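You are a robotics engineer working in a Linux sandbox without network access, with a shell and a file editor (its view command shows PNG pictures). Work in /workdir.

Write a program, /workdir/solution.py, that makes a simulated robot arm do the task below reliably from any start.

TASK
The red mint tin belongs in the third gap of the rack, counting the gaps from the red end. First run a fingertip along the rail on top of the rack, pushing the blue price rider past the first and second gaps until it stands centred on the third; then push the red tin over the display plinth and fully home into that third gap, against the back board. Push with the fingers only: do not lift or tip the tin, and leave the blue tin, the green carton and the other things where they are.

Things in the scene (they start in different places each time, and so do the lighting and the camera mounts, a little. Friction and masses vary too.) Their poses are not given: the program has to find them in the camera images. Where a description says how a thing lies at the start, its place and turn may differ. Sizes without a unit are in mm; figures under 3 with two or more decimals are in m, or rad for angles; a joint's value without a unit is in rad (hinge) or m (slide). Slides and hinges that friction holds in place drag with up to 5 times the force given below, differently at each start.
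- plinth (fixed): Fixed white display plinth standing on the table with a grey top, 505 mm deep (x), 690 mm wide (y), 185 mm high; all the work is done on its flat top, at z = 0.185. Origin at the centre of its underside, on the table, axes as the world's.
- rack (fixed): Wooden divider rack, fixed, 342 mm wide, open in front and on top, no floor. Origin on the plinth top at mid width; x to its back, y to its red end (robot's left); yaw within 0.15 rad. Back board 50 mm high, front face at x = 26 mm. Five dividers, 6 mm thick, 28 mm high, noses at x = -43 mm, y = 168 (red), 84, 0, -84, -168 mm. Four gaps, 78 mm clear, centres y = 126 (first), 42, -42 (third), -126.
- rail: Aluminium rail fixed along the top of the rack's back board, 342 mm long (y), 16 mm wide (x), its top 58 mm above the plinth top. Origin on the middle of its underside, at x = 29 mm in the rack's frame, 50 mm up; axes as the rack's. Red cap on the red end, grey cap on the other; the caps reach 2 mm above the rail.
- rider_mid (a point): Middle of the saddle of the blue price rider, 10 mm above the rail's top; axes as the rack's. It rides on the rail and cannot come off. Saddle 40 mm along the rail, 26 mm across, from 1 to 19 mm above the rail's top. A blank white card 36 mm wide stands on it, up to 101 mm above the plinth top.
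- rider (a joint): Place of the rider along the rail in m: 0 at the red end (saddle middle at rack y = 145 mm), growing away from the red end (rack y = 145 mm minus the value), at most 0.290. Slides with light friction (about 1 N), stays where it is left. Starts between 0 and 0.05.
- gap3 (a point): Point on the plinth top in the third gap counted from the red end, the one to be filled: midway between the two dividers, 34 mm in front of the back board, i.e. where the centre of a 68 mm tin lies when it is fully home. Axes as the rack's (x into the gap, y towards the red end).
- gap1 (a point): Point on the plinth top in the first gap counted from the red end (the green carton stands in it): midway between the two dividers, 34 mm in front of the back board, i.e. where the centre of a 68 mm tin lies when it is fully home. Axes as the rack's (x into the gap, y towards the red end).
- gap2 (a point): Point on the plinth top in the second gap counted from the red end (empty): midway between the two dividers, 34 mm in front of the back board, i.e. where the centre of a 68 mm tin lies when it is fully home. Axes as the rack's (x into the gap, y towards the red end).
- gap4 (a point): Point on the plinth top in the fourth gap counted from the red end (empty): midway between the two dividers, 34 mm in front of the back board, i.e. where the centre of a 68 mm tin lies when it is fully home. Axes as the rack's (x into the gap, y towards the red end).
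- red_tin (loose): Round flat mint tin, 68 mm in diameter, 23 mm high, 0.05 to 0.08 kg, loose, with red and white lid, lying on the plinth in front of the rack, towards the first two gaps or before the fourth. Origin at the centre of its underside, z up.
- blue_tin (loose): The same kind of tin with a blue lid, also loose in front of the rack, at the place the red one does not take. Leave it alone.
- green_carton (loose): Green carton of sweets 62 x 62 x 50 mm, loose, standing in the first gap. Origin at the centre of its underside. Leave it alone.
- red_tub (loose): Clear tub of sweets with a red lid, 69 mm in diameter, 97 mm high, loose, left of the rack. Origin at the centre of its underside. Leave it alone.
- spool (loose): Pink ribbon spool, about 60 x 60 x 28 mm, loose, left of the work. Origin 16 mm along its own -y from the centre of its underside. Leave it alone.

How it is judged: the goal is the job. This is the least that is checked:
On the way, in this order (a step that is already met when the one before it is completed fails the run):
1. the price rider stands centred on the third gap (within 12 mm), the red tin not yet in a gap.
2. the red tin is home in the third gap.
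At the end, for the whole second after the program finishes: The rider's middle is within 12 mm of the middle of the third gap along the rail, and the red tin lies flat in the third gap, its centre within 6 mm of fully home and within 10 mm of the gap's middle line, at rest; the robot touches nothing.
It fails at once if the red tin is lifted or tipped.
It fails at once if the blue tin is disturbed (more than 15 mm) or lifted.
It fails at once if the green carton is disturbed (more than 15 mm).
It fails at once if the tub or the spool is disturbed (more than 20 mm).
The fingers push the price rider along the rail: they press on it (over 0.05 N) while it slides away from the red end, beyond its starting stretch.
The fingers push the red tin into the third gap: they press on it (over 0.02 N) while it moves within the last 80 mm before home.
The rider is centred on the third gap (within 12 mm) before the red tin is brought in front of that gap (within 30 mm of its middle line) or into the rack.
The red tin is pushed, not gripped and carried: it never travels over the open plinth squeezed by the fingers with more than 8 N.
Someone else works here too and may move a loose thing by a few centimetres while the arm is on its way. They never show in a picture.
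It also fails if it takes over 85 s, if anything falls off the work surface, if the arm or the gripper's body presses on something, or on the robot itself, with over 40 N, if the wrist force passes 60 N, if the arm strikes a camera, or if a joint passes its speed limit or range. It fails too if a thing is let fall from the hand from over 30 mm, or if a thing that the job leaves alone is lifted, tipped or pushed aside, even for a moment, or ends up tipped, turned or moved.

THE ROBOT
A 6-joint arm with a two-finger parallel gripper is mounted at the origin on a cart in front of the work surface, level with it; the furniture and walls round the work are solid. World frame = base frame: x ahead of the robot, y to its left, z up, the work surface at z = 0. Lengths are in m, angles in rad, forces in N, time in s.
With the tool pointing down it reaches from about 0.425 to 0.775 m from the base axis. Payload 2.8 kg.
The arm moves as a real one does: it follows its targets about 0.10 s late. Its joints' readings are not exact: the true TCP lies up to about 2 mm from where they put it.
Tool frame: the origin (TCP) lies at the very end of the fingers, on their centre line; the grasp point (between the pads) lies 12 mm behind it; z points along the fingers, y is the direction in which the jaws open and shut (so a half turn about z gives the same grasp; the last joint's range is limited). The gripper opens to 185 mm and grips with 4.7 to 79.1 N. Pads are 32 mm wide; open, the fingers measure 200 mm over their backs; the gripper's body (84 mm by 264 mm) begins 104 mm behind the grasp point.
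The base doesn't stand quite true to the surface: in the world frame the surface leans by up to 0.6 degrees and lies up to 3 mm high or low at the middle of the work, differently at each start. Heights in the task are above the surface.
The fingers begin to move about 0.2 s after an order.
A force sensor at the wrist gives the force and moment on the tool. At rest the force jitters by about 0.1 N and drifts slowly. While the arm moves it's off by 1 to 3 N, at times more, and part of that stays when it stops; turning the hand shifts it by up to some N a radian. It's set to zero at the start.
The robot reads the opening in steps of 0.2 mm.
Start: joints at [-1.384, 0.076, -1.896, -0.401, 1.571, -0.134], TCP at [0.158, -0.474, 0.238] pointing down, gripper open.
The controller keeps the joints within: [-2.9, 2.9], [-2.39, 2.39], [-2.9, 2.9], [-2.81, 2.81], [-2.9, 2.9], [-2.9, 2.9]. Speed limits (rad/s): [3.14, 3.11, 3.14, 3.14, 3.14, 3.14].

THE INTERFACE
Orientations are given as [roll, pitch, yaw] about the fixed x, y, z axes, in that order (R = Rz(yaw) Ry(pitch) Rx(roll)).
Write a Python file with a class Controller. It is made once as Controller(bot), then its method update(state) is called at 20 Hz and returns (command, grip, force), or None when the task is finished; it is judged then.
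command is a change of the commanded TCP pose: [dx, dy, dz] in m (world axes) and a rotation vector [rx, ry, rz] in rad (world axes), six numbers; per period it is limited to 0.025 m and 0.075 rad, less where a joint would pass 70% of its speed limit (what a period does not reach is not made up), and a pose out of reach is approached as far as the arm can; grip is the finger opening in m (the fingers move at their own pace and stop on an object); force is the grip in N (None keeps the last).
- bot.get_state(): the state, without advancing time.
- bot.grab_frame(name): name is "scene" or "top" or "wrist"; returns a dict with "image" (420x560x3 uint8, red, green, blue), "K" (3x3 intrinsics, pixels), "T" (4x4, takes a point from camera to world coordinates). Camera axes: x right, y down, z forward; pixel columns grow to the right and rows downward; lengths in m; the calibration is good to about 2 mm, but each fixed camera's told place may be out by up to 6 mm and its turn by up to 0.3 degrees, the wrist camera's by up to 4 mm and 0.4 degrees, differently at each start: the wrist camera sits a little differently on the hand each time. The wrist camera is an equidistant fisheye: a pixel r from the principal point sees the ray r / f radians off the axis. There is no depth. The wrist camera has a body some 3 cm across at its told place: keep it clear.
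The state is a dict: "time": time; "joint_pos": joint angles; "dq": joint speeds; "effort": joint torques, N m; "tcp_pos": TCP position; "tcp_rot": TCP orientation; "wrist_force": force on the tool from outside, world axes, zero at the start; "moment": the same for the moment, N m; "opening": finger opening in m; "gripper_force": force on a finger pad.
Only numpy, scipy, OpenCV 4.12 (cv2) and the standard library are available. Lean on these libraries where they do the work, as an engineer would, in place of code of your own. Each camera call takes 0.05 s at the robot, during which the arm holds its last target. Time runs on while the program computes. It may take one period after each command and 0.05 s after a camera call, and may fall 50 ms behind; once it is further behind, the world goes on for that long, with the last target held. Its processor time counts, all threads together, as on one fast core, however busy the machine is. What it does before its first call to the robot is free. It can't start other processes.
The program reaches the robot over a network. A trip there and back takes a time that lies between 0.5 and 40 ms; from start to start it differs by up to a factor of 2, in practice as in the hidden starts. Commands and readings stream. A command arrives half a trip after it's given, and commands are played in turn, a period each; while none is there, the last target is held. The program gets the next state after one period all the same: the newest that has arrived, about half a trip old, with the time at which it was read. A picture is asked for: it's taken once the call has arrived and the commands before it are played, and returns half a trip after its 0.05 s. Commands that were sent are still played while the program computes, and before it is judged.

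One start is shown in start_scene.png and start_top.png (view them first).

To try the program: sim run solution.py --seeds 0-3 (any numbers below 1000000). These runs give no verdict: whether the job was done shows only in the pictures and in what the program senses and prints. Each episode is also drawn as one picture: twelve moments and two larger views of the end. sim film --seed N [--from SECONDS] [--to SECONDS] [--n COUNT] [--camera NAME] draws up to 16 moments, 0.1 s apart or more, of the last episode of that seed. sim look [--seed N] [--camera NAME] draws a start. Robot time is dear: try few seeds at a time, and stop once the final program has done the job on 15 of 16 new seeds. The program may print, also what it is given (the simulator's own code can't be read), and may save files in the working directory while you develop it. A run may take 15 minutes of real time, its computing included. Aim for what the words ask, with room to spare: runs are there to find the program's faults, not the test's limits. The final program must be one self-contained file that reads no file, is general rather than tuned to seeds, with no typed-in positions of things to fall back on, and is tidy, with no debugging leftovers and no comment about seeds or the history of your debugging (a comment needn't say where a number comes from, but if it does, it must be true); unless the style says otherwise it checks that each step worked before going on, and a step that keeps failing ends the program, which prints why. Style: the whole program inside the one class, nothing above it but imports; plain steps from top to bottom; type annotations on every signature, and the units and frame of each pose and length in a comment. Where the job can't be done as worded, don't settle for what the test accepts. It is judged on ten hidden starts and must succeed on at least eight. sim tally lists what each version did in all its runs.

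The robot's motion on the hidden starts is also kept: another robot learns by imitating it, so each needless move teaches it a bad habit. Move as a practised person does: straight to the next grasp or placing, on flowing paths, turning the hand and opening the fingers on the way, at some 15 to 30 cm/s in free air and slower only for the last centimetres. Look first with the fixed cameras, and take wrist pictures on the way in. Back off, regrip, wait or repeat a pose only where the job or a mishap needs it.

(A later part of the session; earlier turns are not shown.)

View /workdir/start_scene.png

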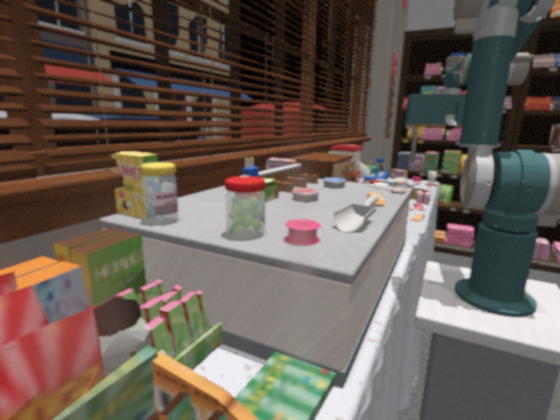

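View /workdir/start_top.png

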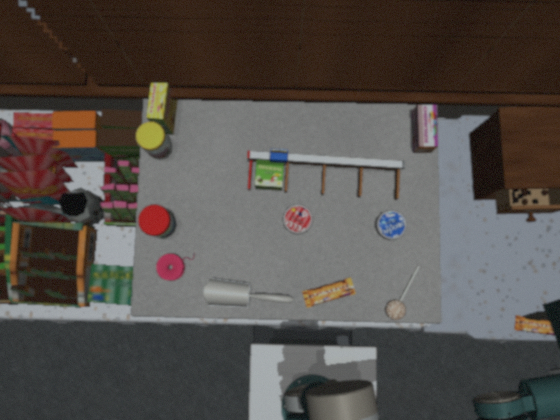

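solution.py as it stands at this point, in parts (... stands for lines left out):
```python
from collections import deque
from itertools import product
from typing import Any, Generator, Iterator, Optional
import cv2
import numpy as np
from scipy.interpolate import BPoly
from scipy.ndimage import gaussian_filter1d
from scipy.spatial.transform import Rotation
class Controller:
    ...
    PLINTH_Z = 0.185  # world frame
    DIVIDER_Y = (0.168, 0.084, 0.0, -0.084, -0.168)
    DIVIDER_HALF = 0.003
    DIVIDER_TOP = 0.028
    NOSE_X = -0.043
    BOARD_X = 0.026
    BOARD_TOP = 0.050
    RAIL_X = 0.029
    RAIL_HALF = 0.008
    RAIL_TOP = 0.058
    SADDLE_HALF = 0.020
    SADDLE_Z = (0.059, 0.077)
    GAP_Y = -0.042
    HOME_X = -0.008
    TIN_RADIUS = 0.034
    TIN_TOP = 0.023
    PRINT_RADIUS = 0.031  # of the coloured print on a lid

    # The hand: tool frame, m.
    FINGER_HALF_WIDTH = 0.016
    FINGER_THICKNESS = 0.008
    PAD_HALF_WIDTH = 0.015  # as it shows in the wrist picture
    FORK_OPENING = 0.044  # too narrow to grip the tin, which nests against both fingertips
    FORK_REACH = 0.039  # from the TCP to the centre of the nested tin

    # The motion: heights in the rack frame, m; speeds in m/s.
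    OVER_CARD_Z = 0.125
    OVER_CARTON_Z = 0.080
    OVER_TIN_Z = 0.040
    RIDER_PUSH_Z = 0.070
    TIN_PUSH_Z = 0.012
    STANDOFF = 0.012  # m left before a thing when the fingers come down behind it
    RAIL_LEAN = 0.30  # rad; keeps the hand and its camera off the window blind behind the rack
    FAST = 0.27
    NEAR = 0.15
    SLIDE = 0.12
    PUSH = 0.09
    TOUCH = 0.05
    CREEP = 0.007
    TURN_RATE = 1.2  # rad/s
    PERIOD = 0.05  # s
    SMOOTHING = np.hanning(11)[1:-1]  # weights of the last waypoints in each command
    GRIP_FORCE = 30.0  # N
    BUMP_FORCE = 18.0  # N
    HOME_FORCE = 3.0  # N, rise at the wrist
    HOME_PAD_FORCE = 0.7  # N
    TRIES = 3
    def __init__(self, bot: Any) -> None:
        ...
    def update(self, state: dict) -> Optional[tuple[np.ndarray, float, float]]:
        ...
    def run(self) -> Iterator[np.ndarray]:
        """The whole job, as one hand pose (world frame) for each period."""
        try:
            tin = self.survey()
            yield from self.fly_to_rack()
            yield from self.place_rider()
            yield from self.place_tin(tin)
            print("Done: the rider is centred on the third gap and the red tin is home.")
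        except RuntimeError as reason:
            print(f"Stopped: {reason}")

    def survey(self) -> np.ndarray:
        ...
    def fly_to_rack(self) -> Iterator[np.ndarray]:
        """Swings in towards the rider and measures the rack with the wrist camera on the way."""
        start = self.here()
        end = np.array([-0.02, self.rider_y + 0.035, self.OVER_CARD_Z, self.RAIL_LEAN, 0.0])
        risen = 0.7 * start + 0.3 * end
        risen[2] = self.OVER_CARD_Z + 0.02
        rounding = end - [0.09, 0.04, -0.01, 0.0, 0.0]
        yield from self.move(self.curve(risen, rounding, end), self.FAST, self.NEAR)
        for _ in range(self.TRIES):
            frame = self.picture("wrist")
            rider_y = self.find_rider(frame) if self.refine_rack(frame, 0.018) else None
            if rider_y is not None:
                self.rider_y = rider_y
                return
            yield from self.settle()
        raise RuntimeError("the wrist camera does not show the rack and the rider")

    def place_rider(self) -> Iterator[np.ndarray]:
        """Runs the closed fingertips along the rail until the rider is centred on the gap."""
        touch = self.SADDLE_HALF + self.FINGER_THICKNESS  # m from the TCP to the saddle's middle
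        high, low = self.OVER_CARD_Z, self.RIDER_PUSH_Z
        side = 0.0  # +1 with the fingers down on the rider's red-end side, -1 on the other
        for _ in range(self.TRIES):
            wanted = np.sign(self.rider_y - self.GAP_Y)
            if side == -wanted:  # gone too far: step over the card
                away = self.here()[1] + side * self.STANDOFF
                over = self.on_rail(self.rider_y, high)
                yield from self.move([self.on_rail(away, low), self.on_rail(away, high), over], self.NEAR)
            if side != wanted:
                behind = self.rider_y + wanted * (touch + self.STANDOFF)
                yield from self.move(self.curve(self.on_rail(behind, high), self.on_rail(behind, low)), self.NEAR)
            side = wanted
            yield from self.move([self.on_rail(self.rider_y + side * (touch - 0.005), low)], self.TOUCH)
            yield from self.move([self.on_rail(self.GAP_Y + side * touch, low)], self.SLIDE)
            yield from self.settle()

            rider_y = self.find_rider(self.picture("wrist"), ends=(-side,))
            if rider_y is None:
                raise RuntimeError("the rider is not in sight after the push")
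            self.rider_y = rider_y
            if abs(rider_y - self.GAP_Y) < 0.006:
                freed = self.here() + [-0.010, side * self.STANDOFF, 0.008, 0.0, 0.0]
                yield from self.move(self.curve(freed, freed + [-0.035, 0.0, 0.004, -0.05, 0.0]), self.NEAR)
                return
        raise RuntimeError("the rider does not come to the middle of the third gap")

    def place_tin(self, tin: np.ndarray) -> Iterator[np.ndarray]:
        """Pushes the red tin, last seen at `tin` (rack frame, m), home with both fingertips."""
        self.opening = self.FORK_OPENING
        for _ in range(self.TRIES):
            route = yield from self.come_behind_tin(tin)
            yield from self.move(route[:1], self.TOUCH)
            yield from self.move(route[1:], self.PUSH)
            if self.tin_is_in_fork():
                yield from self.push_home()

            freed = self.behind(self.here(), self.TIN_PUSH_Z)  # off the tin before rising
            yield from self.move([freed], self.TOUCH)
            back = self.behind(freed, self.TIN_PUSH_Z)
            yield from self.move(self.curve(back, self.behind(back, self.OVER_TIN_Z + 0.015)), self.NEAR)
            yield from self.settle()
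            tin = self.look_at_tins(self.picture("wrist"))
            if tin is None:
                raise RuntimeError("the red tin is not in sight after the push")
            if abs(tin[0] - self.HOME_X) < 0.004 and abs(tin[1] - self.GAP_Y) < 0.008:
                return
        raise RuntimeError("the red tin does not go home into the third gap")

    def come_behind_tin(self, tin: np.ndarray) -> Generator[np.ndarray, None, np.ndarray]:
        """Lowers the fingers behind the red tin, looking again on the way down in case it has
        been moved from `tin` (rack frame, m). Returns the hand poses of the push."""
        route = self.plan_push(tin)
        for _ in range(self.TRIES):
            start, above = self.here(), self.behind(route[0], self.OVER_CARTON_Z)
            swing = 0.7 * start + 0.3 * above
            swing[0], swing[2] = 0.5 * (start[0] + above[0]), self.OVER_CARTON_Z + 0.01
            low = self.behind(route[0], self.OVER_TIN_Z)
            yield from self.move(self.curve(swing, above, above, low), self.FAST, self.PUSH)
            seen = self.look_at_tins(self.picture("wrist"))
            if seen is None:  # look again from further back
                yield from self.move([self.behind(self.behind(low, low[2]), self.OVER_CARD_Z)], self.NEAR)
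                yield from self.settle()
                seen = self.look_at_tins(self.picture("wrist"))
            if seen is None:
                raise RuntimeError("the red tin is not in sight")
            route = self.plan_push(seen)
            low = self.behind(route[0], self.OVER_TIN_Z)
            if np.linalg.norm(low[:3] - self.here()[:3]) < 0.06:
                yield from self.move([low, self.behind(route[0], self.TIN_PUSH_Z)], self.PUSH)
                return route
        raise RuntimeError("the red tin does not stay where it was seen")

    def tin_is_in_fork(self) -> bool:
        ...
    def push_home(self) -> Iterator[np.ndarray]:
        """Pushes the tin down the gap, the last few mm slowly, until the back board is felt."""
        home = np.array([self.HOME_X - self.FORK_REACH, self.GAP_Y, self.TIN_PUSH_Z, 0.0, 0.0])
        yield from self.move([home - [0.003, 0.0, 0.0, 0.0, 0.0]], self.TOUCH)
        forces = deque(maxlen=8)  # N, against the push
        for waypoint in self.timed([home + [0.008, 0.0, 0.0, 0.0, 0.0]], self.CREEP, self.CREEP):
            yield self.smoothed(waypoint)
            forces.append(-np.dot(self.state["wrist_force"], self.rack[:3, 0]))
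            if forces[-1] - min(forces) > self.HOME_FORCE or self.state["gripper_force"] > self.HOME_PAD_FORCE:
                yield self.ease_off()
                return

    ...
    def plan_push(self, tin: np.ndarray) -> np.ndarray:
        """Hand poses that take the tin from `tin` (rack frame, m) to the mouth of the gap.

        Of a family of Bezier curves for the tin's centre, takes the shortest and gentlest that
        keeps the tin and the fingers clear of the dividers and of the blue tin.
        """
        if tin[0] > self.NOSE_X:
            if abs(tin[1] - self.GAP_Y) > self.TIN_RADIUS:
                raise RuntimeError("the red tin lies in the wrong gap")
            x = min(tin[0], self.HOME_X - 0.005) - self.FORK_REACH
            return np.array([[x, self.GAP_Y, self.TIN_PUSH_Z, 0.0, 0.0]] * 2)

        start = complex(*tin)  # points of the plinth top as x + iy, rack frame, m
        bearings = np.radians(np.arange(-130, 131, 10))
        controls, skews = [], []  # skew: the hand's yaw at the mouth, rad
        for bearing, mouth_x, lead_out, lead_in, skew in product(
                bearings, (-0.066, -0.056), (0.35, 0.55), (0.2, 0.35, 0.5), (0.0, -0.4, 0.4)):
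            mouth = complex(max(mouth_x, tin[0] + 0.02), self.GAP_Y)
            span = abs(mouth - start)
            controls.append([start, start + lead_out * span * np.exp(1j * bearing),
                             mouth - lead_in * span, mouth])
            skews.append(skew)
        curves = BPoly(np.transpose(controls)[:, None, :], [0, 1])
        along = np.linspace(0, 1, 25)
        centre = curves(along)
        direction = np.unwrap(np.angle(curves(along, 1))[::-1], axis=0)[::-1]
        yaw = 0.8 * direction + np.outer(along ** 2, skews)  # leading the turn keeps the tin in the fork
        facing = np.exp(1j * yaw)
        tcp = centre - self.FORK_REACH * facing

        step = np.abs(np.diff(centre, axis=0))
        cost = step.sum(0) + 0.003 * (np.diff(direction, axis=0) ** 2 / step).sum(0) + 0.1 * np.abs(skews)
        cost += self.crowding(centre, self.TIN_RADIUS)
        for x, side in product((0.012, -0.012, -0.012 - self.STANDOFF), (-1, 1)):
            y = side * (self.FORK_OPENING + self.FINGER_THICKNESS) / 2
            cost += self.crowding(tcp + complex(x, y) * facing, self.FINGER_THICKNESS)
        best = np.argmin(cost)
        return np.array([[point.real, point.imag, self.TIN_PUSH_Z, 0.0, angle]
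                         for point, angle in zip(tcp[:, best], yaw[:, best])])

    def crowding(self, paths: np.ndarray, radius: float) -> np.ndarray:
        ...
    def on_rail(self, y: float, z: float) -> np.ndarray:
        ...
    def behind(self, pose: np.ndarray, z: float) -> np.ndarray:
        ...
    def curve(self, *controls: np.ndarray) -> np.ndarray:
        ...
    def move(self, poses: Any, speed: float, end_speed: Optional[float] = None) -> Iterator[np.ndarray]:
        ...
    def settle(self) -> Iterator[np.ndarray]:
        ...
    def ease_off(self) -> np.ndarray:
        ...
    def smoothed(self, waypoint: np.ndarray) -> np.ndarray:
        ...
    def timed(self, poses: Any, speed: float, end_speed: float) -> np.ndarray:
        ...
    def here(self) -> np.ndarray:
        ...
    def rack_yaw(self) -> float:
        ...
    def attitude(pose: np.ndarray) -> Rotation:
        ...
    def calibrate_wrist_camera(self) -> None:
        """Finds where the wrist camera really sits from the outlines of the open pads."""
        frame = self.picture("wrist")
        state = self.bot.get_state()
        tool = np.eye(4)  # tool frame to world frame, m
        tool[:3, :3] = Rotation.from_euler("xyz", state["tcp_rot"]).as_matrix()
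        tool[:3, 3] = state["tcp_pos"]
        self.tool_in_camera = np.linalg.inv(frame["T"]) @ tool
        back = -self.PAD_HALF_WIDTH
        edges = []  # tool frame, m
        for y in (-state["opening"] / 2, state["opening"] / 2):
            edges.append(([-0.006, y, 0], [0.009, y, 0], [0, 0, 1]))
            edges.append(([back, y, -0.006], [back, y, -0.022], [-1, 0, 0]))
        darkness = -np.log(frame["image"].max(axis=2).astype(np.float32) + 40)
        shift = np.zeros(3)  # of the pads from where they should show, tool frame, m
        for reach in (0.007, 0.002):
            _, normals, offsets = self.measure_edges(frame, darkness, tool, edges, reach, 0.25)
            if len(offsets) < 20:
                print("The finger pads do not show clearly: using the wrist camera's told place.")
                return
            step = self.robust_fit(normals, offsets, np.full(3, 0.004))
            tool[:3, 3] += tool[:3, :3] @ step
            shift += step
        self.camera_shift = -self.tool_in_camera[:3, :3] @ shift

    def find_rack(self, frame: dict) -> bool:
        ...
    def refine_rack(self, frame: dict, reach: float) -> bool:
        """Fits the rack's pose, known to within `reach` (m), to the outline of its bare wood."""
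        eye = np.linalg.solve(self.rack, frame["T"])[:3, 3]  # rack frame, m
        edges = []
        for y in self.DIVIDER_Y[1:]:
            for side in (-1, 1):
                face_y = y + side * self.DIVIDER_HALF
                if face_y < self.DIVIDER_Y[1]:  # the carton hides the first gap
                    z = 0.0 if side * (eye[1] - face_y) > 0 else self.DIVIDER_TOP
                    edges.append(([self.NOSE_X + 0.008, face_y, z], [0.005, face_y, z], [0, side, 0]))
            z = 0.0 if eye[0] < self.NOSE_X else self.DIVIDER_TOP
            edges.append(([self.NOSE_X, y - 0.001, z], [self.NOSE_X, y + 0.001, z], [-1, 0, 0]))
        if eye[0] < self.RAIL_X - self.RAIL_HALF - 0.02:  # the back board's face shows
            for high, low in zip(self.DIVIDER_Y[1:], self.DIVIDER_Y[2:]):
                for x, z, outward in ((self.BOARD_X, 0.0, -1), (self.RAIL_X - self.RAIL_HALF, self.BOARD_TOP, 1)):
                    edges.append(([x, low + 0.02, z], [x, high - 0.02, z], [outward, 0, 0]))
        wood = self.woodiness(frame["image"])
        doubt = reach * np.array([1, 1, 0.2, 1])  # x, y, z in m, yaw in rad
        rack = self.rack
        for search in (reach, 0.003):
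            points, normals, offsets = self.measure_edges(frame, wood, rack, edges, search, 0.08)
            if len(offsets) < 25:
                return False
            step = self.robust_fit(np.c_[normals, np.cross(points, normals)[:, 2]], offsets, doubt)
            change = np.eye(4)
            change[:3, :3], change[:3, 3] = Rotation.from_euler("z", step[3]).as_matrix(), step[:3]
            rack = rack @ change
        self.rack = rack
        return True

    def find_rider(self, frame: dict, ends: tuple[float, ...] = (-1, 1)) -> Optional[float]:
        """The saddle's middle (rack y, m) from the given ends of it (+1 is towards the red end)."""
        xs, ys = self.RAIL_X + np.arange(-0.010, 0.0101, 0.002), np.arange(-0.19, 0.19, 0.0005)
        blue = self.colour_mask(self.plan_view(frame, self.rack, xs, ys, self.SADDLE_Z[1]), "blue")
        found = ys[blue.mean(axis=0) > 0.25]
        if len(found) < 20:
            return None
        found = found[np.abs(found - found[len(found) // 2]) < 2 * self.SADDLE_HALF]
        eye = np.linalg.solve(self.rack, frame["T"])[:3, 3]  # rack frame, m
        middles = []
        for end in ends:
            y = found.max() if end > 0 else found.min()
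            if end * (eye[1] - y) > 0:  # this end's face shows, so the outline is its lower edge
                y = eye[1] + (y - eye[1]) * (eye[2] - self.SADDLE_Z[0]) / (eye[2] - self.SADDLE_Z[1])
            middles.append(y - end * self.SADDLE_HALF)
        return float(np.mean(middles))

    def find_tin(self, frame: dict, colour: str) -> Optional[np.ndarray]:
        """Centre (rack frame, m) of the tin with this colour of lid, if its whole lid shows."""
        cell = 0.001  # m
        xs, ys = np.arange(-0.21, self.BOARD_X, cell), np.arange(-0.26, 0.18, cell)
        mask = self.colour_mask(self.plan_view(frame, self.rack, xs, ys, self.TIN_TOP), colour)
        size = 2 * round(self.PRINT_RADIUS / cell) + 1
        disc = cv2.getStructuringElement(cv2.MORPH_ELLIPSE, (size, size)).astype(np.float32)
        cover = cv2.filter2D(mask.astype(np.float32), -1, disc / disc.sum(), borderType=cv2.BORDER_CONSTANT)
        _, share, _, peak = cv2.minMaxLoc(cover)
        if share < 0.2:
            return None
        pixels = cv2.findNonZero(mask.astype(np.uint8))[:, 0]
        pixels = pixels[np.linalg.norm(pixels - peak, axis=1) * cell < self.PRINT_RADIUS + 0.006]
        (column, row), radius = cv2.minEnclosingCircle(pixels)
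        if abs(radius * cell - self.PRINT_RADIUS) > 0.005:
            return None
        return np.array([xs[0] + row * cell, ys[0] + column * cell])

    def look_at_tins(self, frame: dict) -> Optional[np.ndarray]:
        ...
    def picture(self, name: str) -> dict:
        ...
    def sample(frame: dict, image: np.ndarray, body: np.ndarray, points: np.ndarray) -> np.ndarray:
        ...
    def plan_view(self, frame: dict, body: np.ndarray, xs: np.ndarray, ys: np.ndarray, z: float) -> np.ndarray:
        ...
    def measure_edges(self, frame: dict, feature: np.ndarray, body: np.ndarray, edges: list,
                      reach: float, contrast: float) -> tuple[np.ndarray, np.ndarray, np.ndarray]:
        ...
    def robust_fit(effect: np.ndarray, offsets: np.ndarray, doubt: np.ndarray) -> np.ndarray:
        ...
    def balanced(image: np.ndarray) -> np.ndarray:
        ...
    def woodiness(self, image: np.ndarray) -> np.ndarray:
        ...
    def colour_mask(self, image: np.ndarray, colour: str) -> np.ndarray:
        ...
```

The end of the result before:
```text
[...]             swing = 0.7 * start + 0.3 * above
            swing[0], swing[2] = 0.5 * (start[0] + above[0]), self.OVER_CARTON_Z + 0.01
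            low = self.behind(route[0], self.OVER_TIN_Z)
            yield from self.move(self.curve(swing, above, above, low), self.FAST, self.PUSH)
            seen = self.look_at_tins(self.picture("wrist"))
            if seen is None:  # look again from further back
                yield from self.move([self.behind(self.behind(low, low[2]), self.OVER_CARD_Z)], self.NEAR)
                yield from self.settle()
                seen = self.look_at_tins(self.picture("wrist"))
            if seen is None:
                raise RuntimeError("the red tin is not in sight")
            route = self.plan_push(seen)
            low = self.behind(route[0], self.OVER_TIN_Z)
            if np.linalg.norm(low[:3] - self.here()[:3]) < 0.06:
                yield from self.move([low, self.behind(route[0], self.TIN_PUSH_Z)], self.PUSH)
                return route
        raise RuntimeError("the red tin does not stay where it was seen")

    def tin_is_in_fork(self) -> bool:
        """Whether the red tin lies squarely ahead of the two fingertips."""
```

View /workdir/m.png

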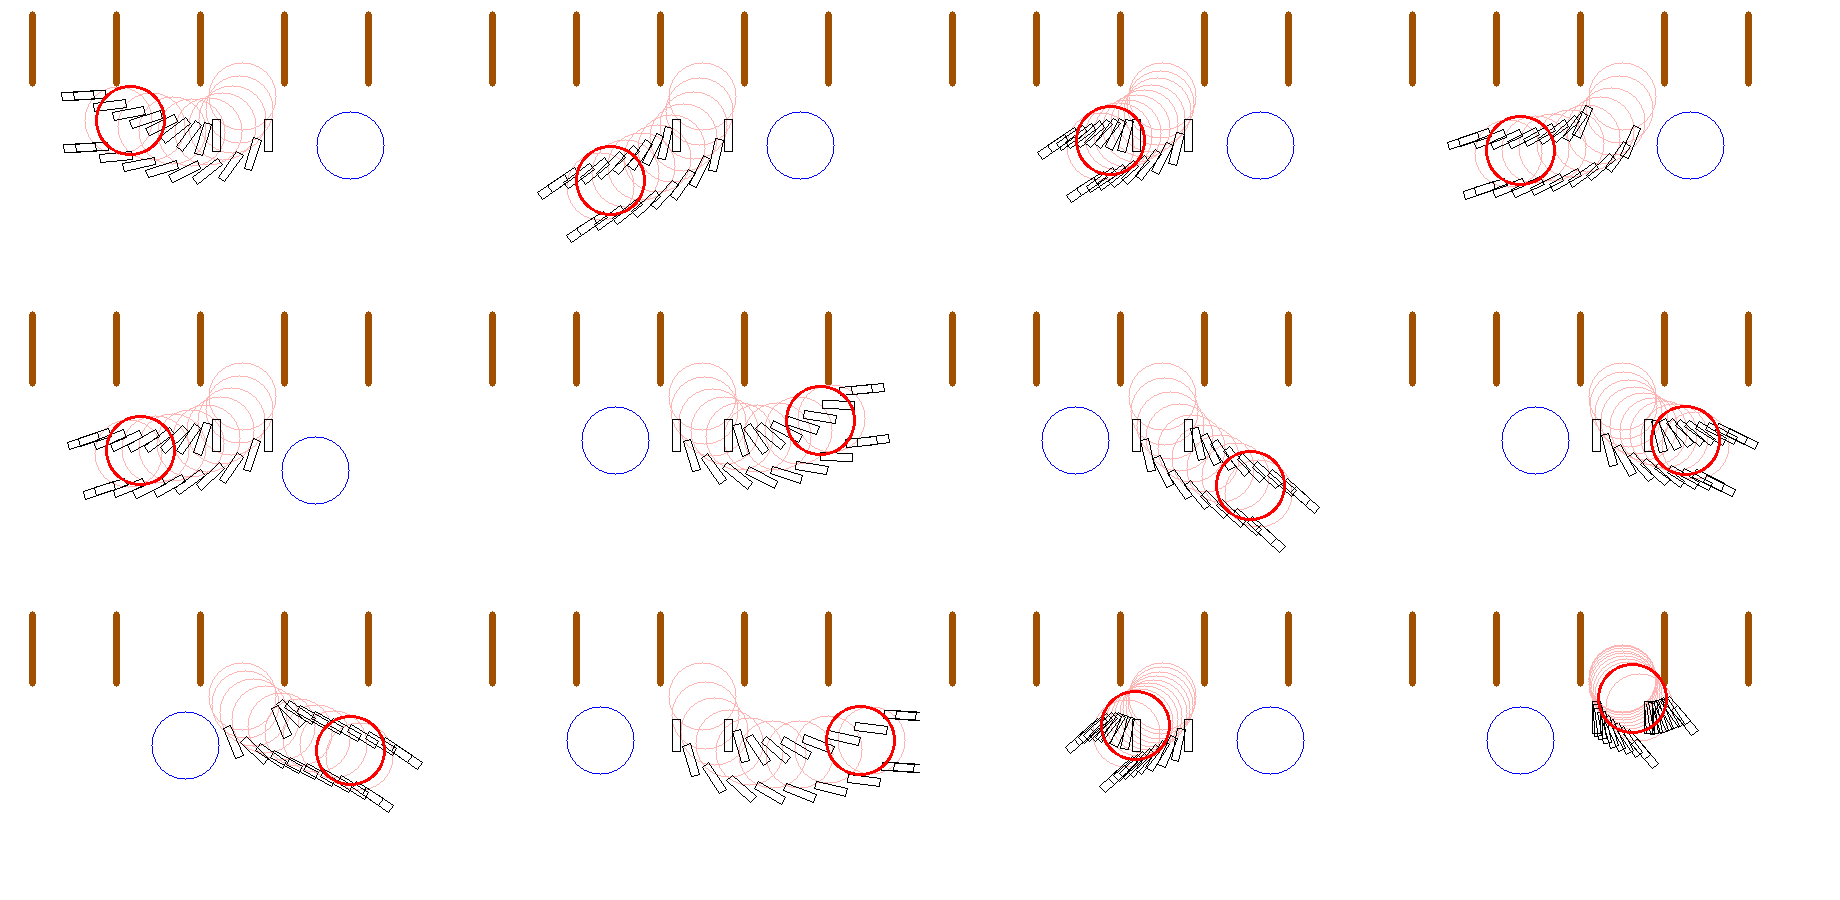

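```bash
cd /workdir; python3 - <<'E'
s=open('solution.py').read()
def rep(a,b):
    global s
    assert s.count(a)==1,a
    s=s.replace(a,b)
rep("    RAIL_TOP = 0.058\n","");rep("    FINGER_HALF_WIDTH = 0.016\n","")
rep("""            yield from self.place_tin(tin)
            print("Done: the rider is centred on the third gap and the red tin is home.")
""","""            tin = yield from self.place_tin(tin)
            print(f"Done: rider {1000 * abs(self.rider_y - self.GAP_Y):.1f} mm from the gap's middle, "
                  f"red tin {1000 * np.linalg.norm(tin - [self.HOME_X, self.GAP_Y]):.1f} mm from home.")
""")
rep('''tin: np.ndarray) -> Iterator[np.ndarray]:
        """Pushes the red tin, last seen at `tin` (rack frame, m), home with both fingertips."""''','''tin: np.ndarray) -> Generator[np.ndarray, None, np.ndarray]:
        """Pushes the red tin, last seen at `tin` (rack frame, m), home with both fingertips.
        Returns where it is seen at the end (rack frame, m)."""''')
rep("""self.GAP_Y) < 0.008:
                return
""","""self.GAP_Y) < 0.008:
                return tin
""")
rep("""        start = self.here()
        end =""","""        start = self.here()  # this and the next: hand poses, rack frame, m and rad
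        end =""")
rep("""        high, low = self.OVER_CARD_Z, self.RIDER_PUSH_Z
""","""        high, low = self.OVER_CARD_Z, self.RIDER_PUSH_Z  # rack z, m
""")
rep("""            start, above = self.here()""","""            # Hand poses, rack frame, m and rad.
            start, above = self.here()""")
rep("""        home = np.array([self.HOME_X""","""        # The hand pose with the tin home: rack frame, m and rad.
        home = np.array([self.HOME_X""")
rep("""        edges = []
        for y in self.DIVIDER_Y[1:]""","""        edges = []  # rack frame, m
        for y in self.DIVIDER_Y[1:]""")
rep("np.arange(-0.26, 0.18, cell)\n","np.arange(-0.26, 0.18, cell)  # rack frame, m\n")
rep("""        xs, ys = self.RAIL_X + np""","""        # A strip along the rail: rack frame, m.
        xs, ys = self.RAIL_X + np""")
rep("        for x, side in product((0.012,","        # The fingers, as discs at their fronts and backs and at the standoff: tool frame, m.\n        for x, side in product((0.012,")
open('solution.py','w').write(s)
E
sim run solution.py --seeds 100-115 | grep -v printed
```

```text
seed 100: ran (14.13 s)
  peaks (forces smoothed over 0.04 s; joint_speed as a share of its limit): {'wrist_N': 4.63, 'joint_speed': 0.52}
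    Done: rider 0.0 mm from the gap's middle, red tin 1.0 mm from home.
seed 101: ran (14.82 s)
  peaks (forces smoothed over 0.04 s; joint_speed as a share of its limit): {'wrist_N': 5.65, 'joint_speed': 0.51}
    Done: rider 0.0 mm from the gap's middle, red tin 0.4 mm from home.
seed 102: ran (15.0 s, 0.05 s of it while the program computed)
  peaks (forces smoothed over 0.04 s; joint_speed as a share of its limit): {'wrist_N': 5.41, 'joint_speed': 0.52}
    Done: rider 0.5 mm from the gap's middle, red tin 0.5 mm from home.
seed 103: ran (14.21 s)
  peaks (forces smoothed over 0.04 s; joint_speed as a share of its limit): {'wrist_N': 4.96, 'joint_speed': 0.53}
    Done: rider 0.5 mm from the gap's middle, red tin 0.7 mm from home.
seed 104: ran (14.76 s)
  peaks (forces smoothed over 0.04 s; joint_speed as a share of its limit): {'wrist_N': 5.25, 'joint_speed': 0.47}
    Done: rider 1.0 mm from the gap's middle, red tin 0.1 mm from home.
seed 105: ran (15.21 s, 0.07 s of it while the program computed)
  peaks (forces smoothed over 0.04 s; joint_speed as a share of its limit): {'wrist_N': 6.27, 'joint_speed': 0.46}
    Done: rider 0.5 mm from the gap's middle, red tin 1.3 mm from home.
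seed 106: ran (14.67 s)
  peaks (forces smoothed over 0.04 s; joint_speed as a share of its limit): {'wrist_N': 5.36, 'joint_speed': 0.52}
    Done: rider 0.5 mm from the gap's middle, red tin 2.2 mm from home.
seed 107: ran (14.19 s)
  peaks (forces smoothed over 0.04 s; joint_speed as a share of its limit): {'wrist_N': 5.11, 'joint_speed': 0.47}
    Done: rider 0.5 mm from the gap's middle, red tin 1.2 mm from home.
seed 108: ran (14.92 s)
  peaks (forces smoothed over 0.04 s; joint_speed as a share of its limit): {'wrist_N': 6.68, 'joint_speed': 0.47}
    Done: rider 0.0 mm from the gap's middle, red tin 1.4 mm from home.
seed 109: ran (14.86 s)
  peaks (forces smoothed over 0.04 s; joint_speed as a share of its limit): {'wrist_N': 5.05, 'joint_speed': 0.5}
    Done: rider 0.0 mm from the gap's middle, red tin 1.2 mm from home.
seed 110: ran (14.82 s)
  peaks (forces smoothed over 0.04 s; joint_speed as a share of its limit): {'wrist_N': 6.59, 'joint_speed': 0.45}
    Done: rider 0.0 mm from the gap's middle, red tin 1.2 mm from home.
seed 111: ran (14.94 s)
  peaks (forces smoothed over 0.04 s; joint_speed as a share of its limit): {'wrist_N': 3.1, 'joint_speed': 0.53}
    Done: rider 1.0 mm from the gap's middle, red tin 1.4 mm from home.
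seed 112: ran (15.47 s)
  peaks (forces smoothed over 0.04 s; joint_speed as a share of its limit): {'wrist_N': 4.4, 'joint_speed': 0.46}
    Done: rider 0.0 mm from the gap's middle, red tin 0.8 mm from home.
seed 113: ran (14.96 s)
  peaks (forces smoothed over 0.04 s; joint_speed as a share of its limit): {'wrist_N': 4.35, 'joint_speed': 0.5}
    Done: rider 1.0 mm from the gap's middle, red tin 0.5 mm from home.
seed 114: ran (15.1 s)
  peaks (forces smoothed over 0.04 s; joint_speed as a share of its limit): {'wrist_N': 4.78, 'joint_speed': 0.53}
    Done: rider 0.0 mm from the gap's middle, red tin 0.9 mm from home.
seed 115: ran (15.15 s)
  peaks (forces smoothed over 0.04 s; joint_speed as a share of its limit): {'wrist_N': 5.04, 'joint_speed': 0.46}
    Done: rider 0.0 mm from the gap's middle, red tin 0.1 mm from home.
seed 100 drawn, picture: /workdir/pics/film_52_100.png
seed 101 drawn, picture: /workdir/pics/film_52_101.png
seed 102 drawn, picture: /workdir/pics/film_52_102.png
seed 103 drawn, picture: /workdir/pics/film_52_103.png
seed 104 drawn, picture: /workdir/pics/film_52_104.png
seed 105 drawn, picture: /workdir/pics/film_52_105.png
seed 106 drawn, picture: /workdir/pics/film_52_106.png
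seed 107 drawn, picture: /workdir/pics/film_52_107.png
seed 108 drawn, picture: /workdir/pics/film_52_108.png
seed 109 drawn, picture: /workdir/pics/film_52_109.png
seed 110 drawn, picture: /workdir/pics/film_52_110.png
seed 111 drawn, picture: /workdir/pics/film_52_111.png
seed 112 drawn, picture: /workdir/pics/film_52_112.png
seed 113 drawn, picture: /workdir/pics/film_52_113.png
seed 114 drawn, picture: /workdir/pics/film_52_114.png
seed 115 drawn, picture: /workdir/pics/film_52_115.png
16 run
```

```bash
cd /workdir; for s in $(seq 100 115); do sim look --seed $s --camera top | sed 's/picture: //' ; done > looks.txt; python3 - <<'E'
import cv2,numpy as np
W=[];D=[]
for s,l in zip(range(100,116),open('looks.txt').read().split()):
    im=cv2.imread(f'pics/film_52_{s}.png');W.append(im[705:975,50:550])
    end=im[675:,600:];st=cv2.resize(cv2.imread(l),end.shape[1::-1],interpolation=cv2.INTER_CUBIC)
    D.append(cv2.addWeighted(end,.5,st,.5,0)[80:360,100:500])
cv2.imwrite('m.png',np.vstack([np.hstack(W[i:i+4]) for i in range(0,16,4)]))
cv2.imwrite('m2.png',cv2.resize(np.vstack([np.hstack(D[i:i+4]) for i in range(0,16,4)]),None,fx=1.25,fy=1.25))
E
sim film --seed 105 --from 3.5 --to 14 --n 16 --camera wrist; sim tally | tail -12
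```

View /workdir/m.png

View /workdir/m2.png

```text
picture: /workdir/pics/part_0_105.png
version 1, probe.py: 2 runs, on seeds 0-1; peak wrist force 0 N, highest fall 0 mm, largest shift of a thing to be left alone 0 mm
version 2, probe.py: 10 runs, on seeds 2-11; peak wrist force 0 N, highest fall 0 mm, largest shift of a thing to be left alone 0 mm
version 3, probe2.py: 2 runs, on seeds 7,11; peak wrist force 3 N, highest fall 0 mm, largest shift of a thing to be left alone 0 mm
version 4, dev.py: 2 runs, on seeds 0-1; peak wrist force 22 N, highest fall 0 mm, largest shift of a thing to be left alone 0 mm
version 5, dev.py: 4 runs, on seeds 2-5; peak wrist force 18 N, highest fall 0 mm, largest shift of a thing to be left alone 0 mm
version 6, dev.py: 8 runs, on seeds 6-13; peak wrist force 10 N, highest fall 0 mm, largest shift of a thing to be left alone 0 mm
version 7, dev.py: 5 runs, on seeds 6-8,10,12; peak wrist force 6 N, highest fall 0 mm, largest shift of a thing to be left alone 0 mm
version 8, dev.py: 3 runs, on seeds 7,12-13; peak wrist force 6 N, highest fall 0 mm, largest shift of a thing to be left alone 0 mm
version 9, solution.py as it stands: 16 runs, on seeds 100-115; peak wrist force 7 N, highest fall 0 mm, largest shift of a thing to be left alone 0 mm
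```

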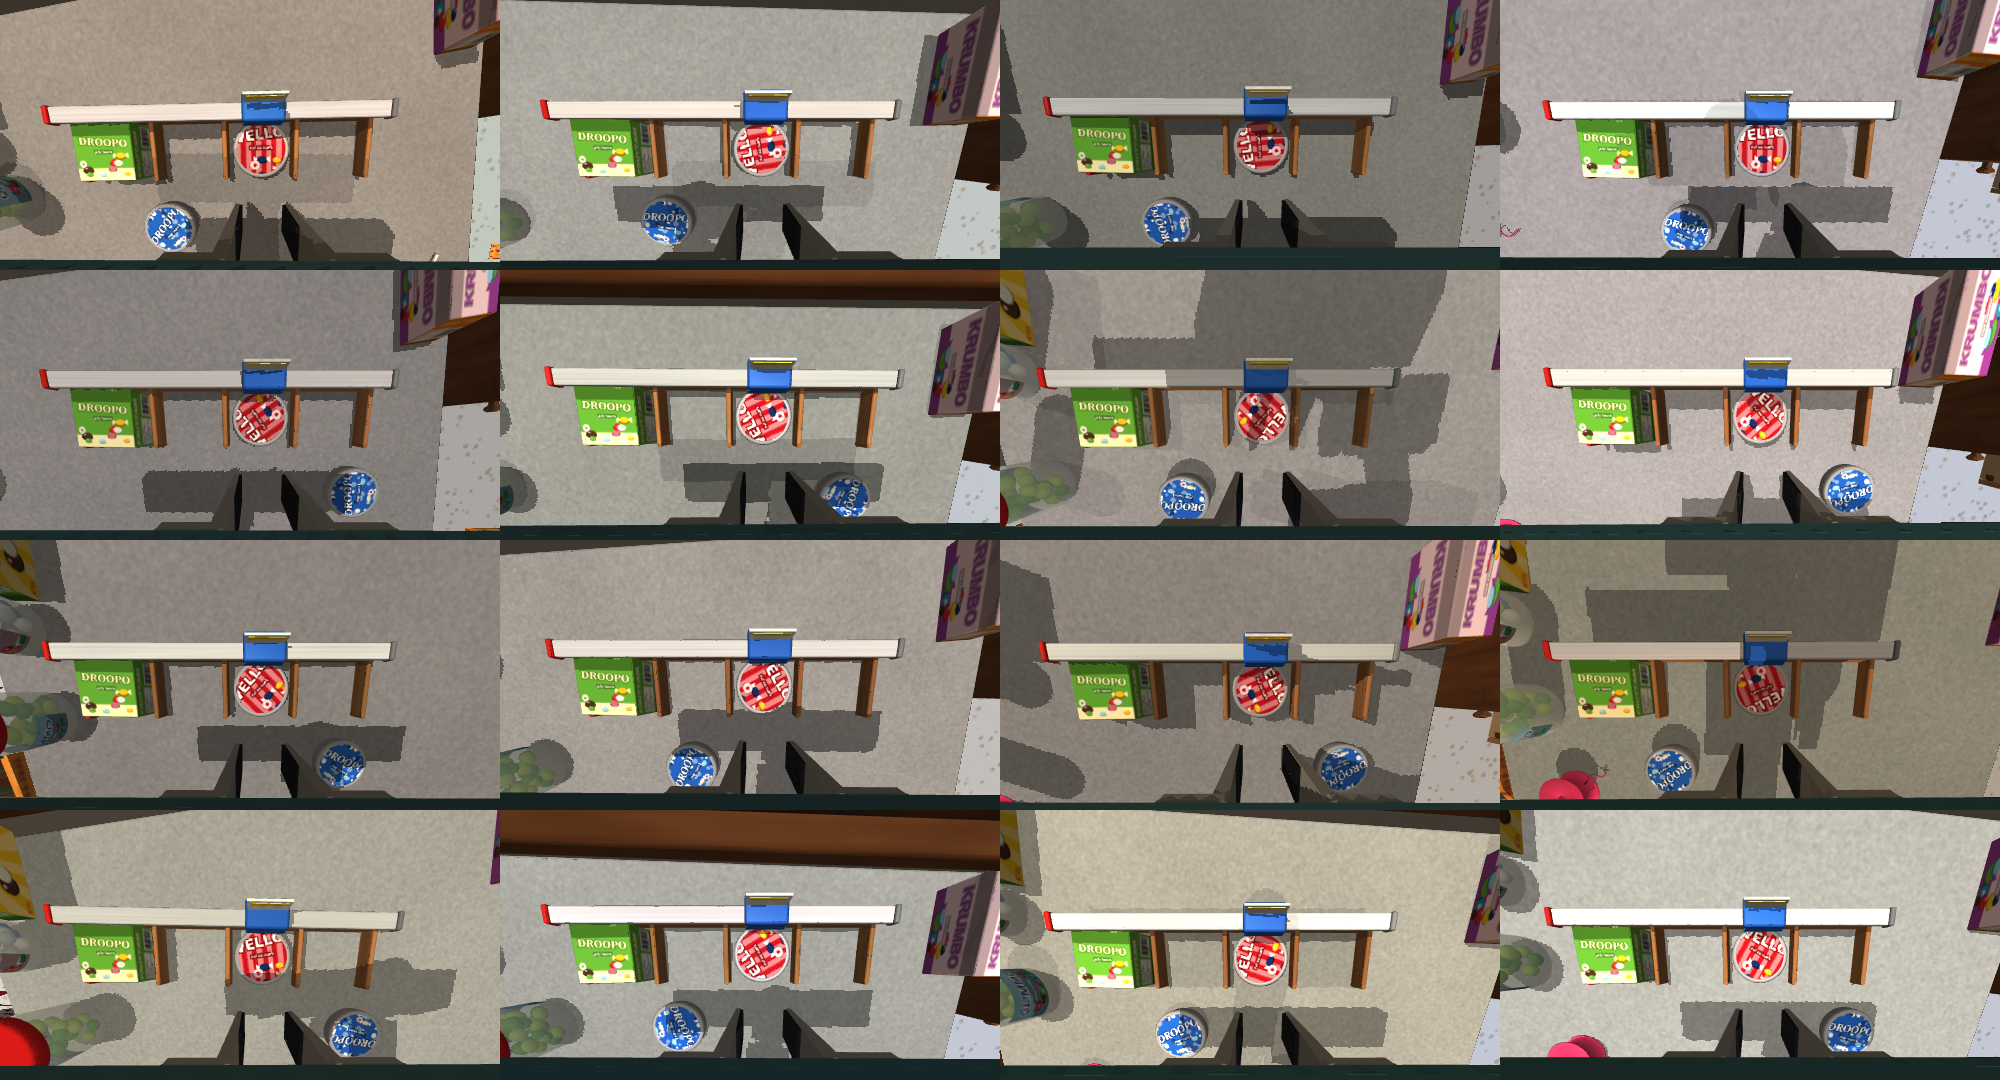

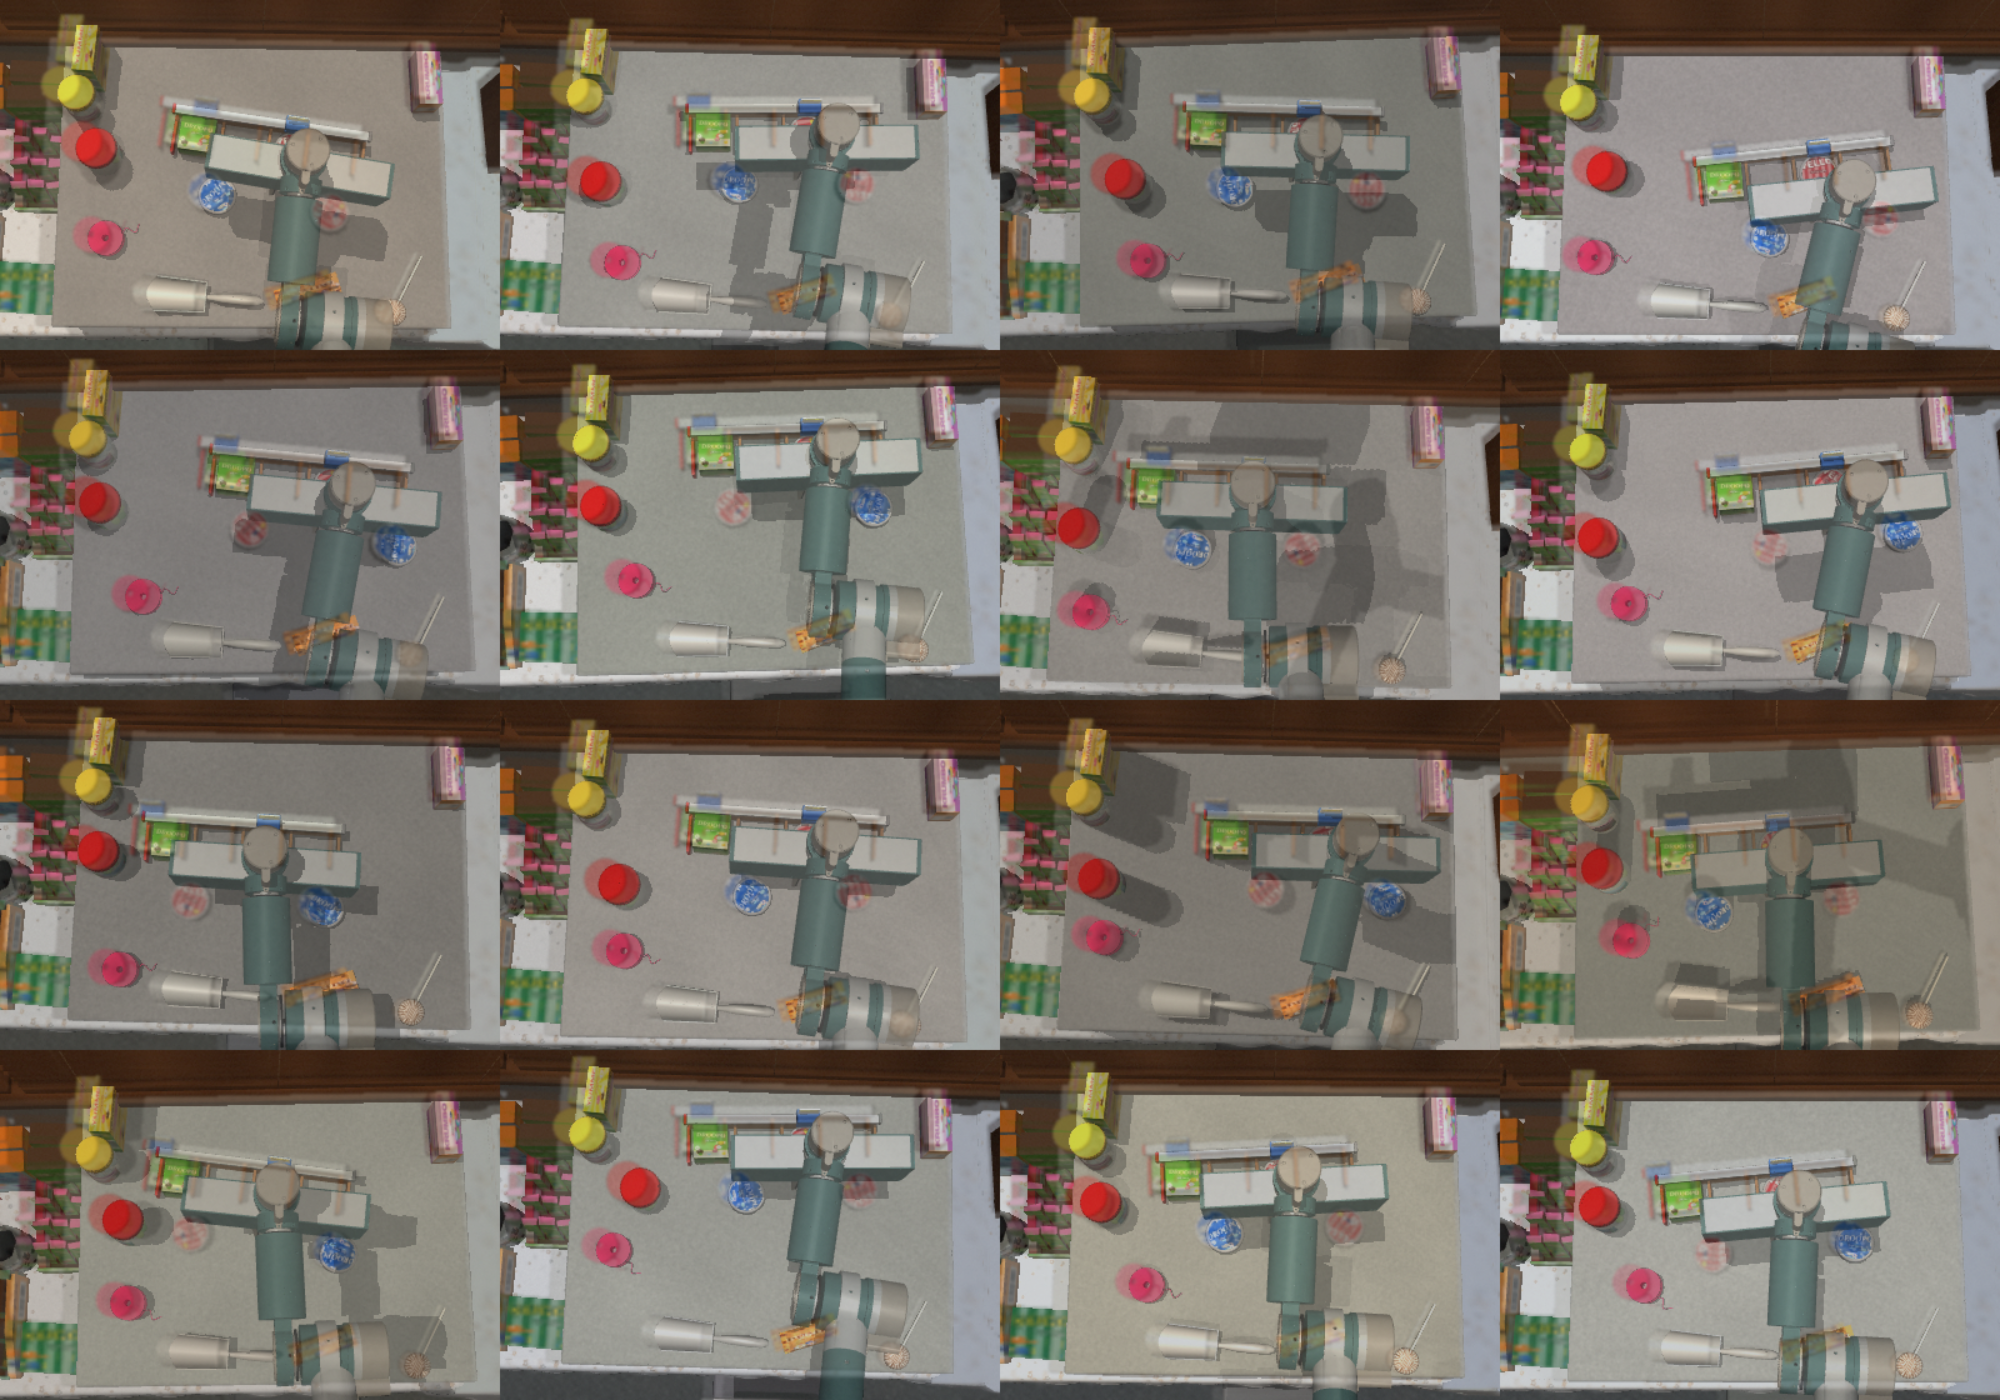

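View /workdir/pics/part_0_105.png

```bash
cd /workdir; rm -rf d keep __pycache__ a.py a2.py a3.py an.py off*.py ov.py pl.py top.py probe*.py dev.* wrap*.txt looks.txt m*.png; ls; grep -n "print\|open(" solution.py; wc -l solution.py
```

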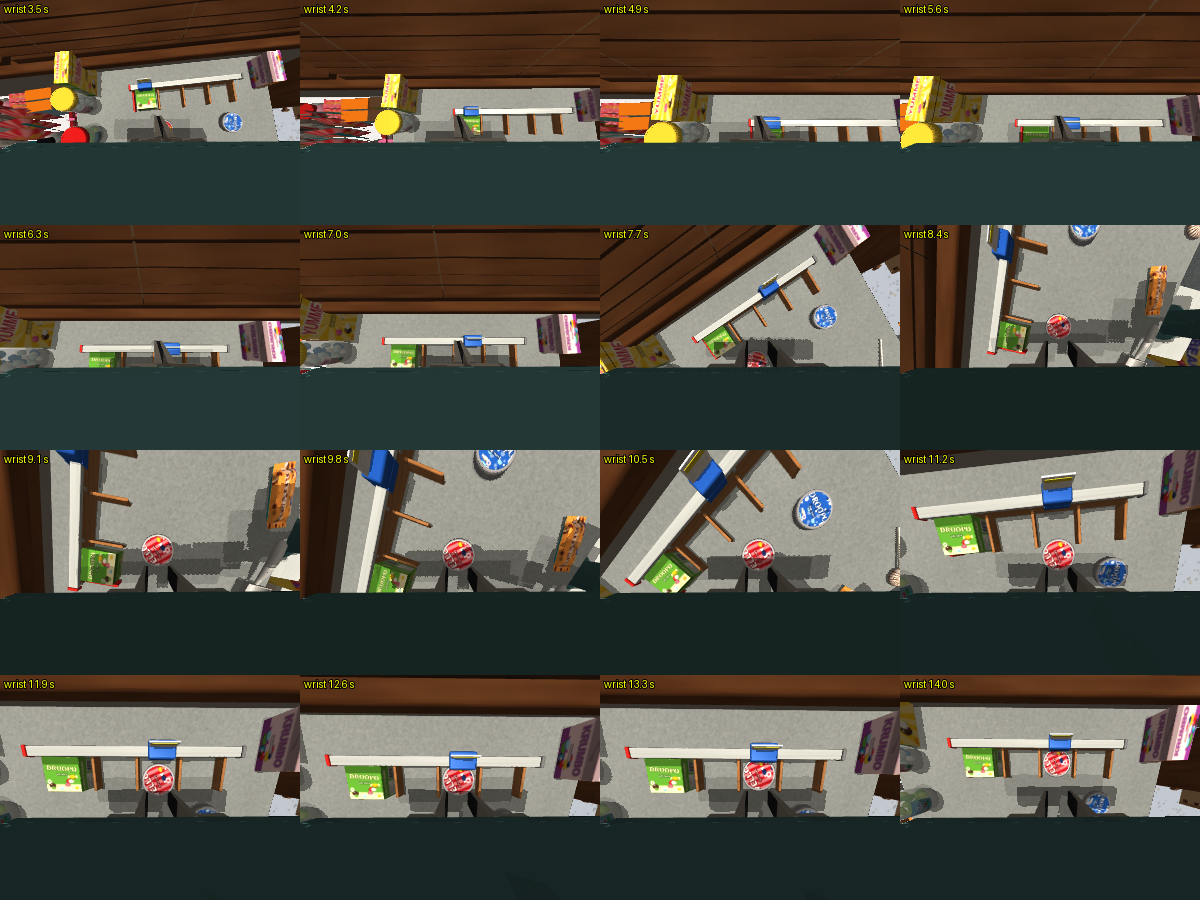

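```text
pics
solution.py
start_scene.png
start_top.png
37:    PRINT_RADIUS = 0.031  # of the coloured print on a lid
102:            print(f"Done: rider {1000 * abs(self.rider_y - self.GAP_Y):.1f} mm from the gap's middle, "
105:            print(f"Stopped: {reason}")
377:                print("The finger pads do not show clearly: using the wrist camera's told place.")
553 solution.py
```

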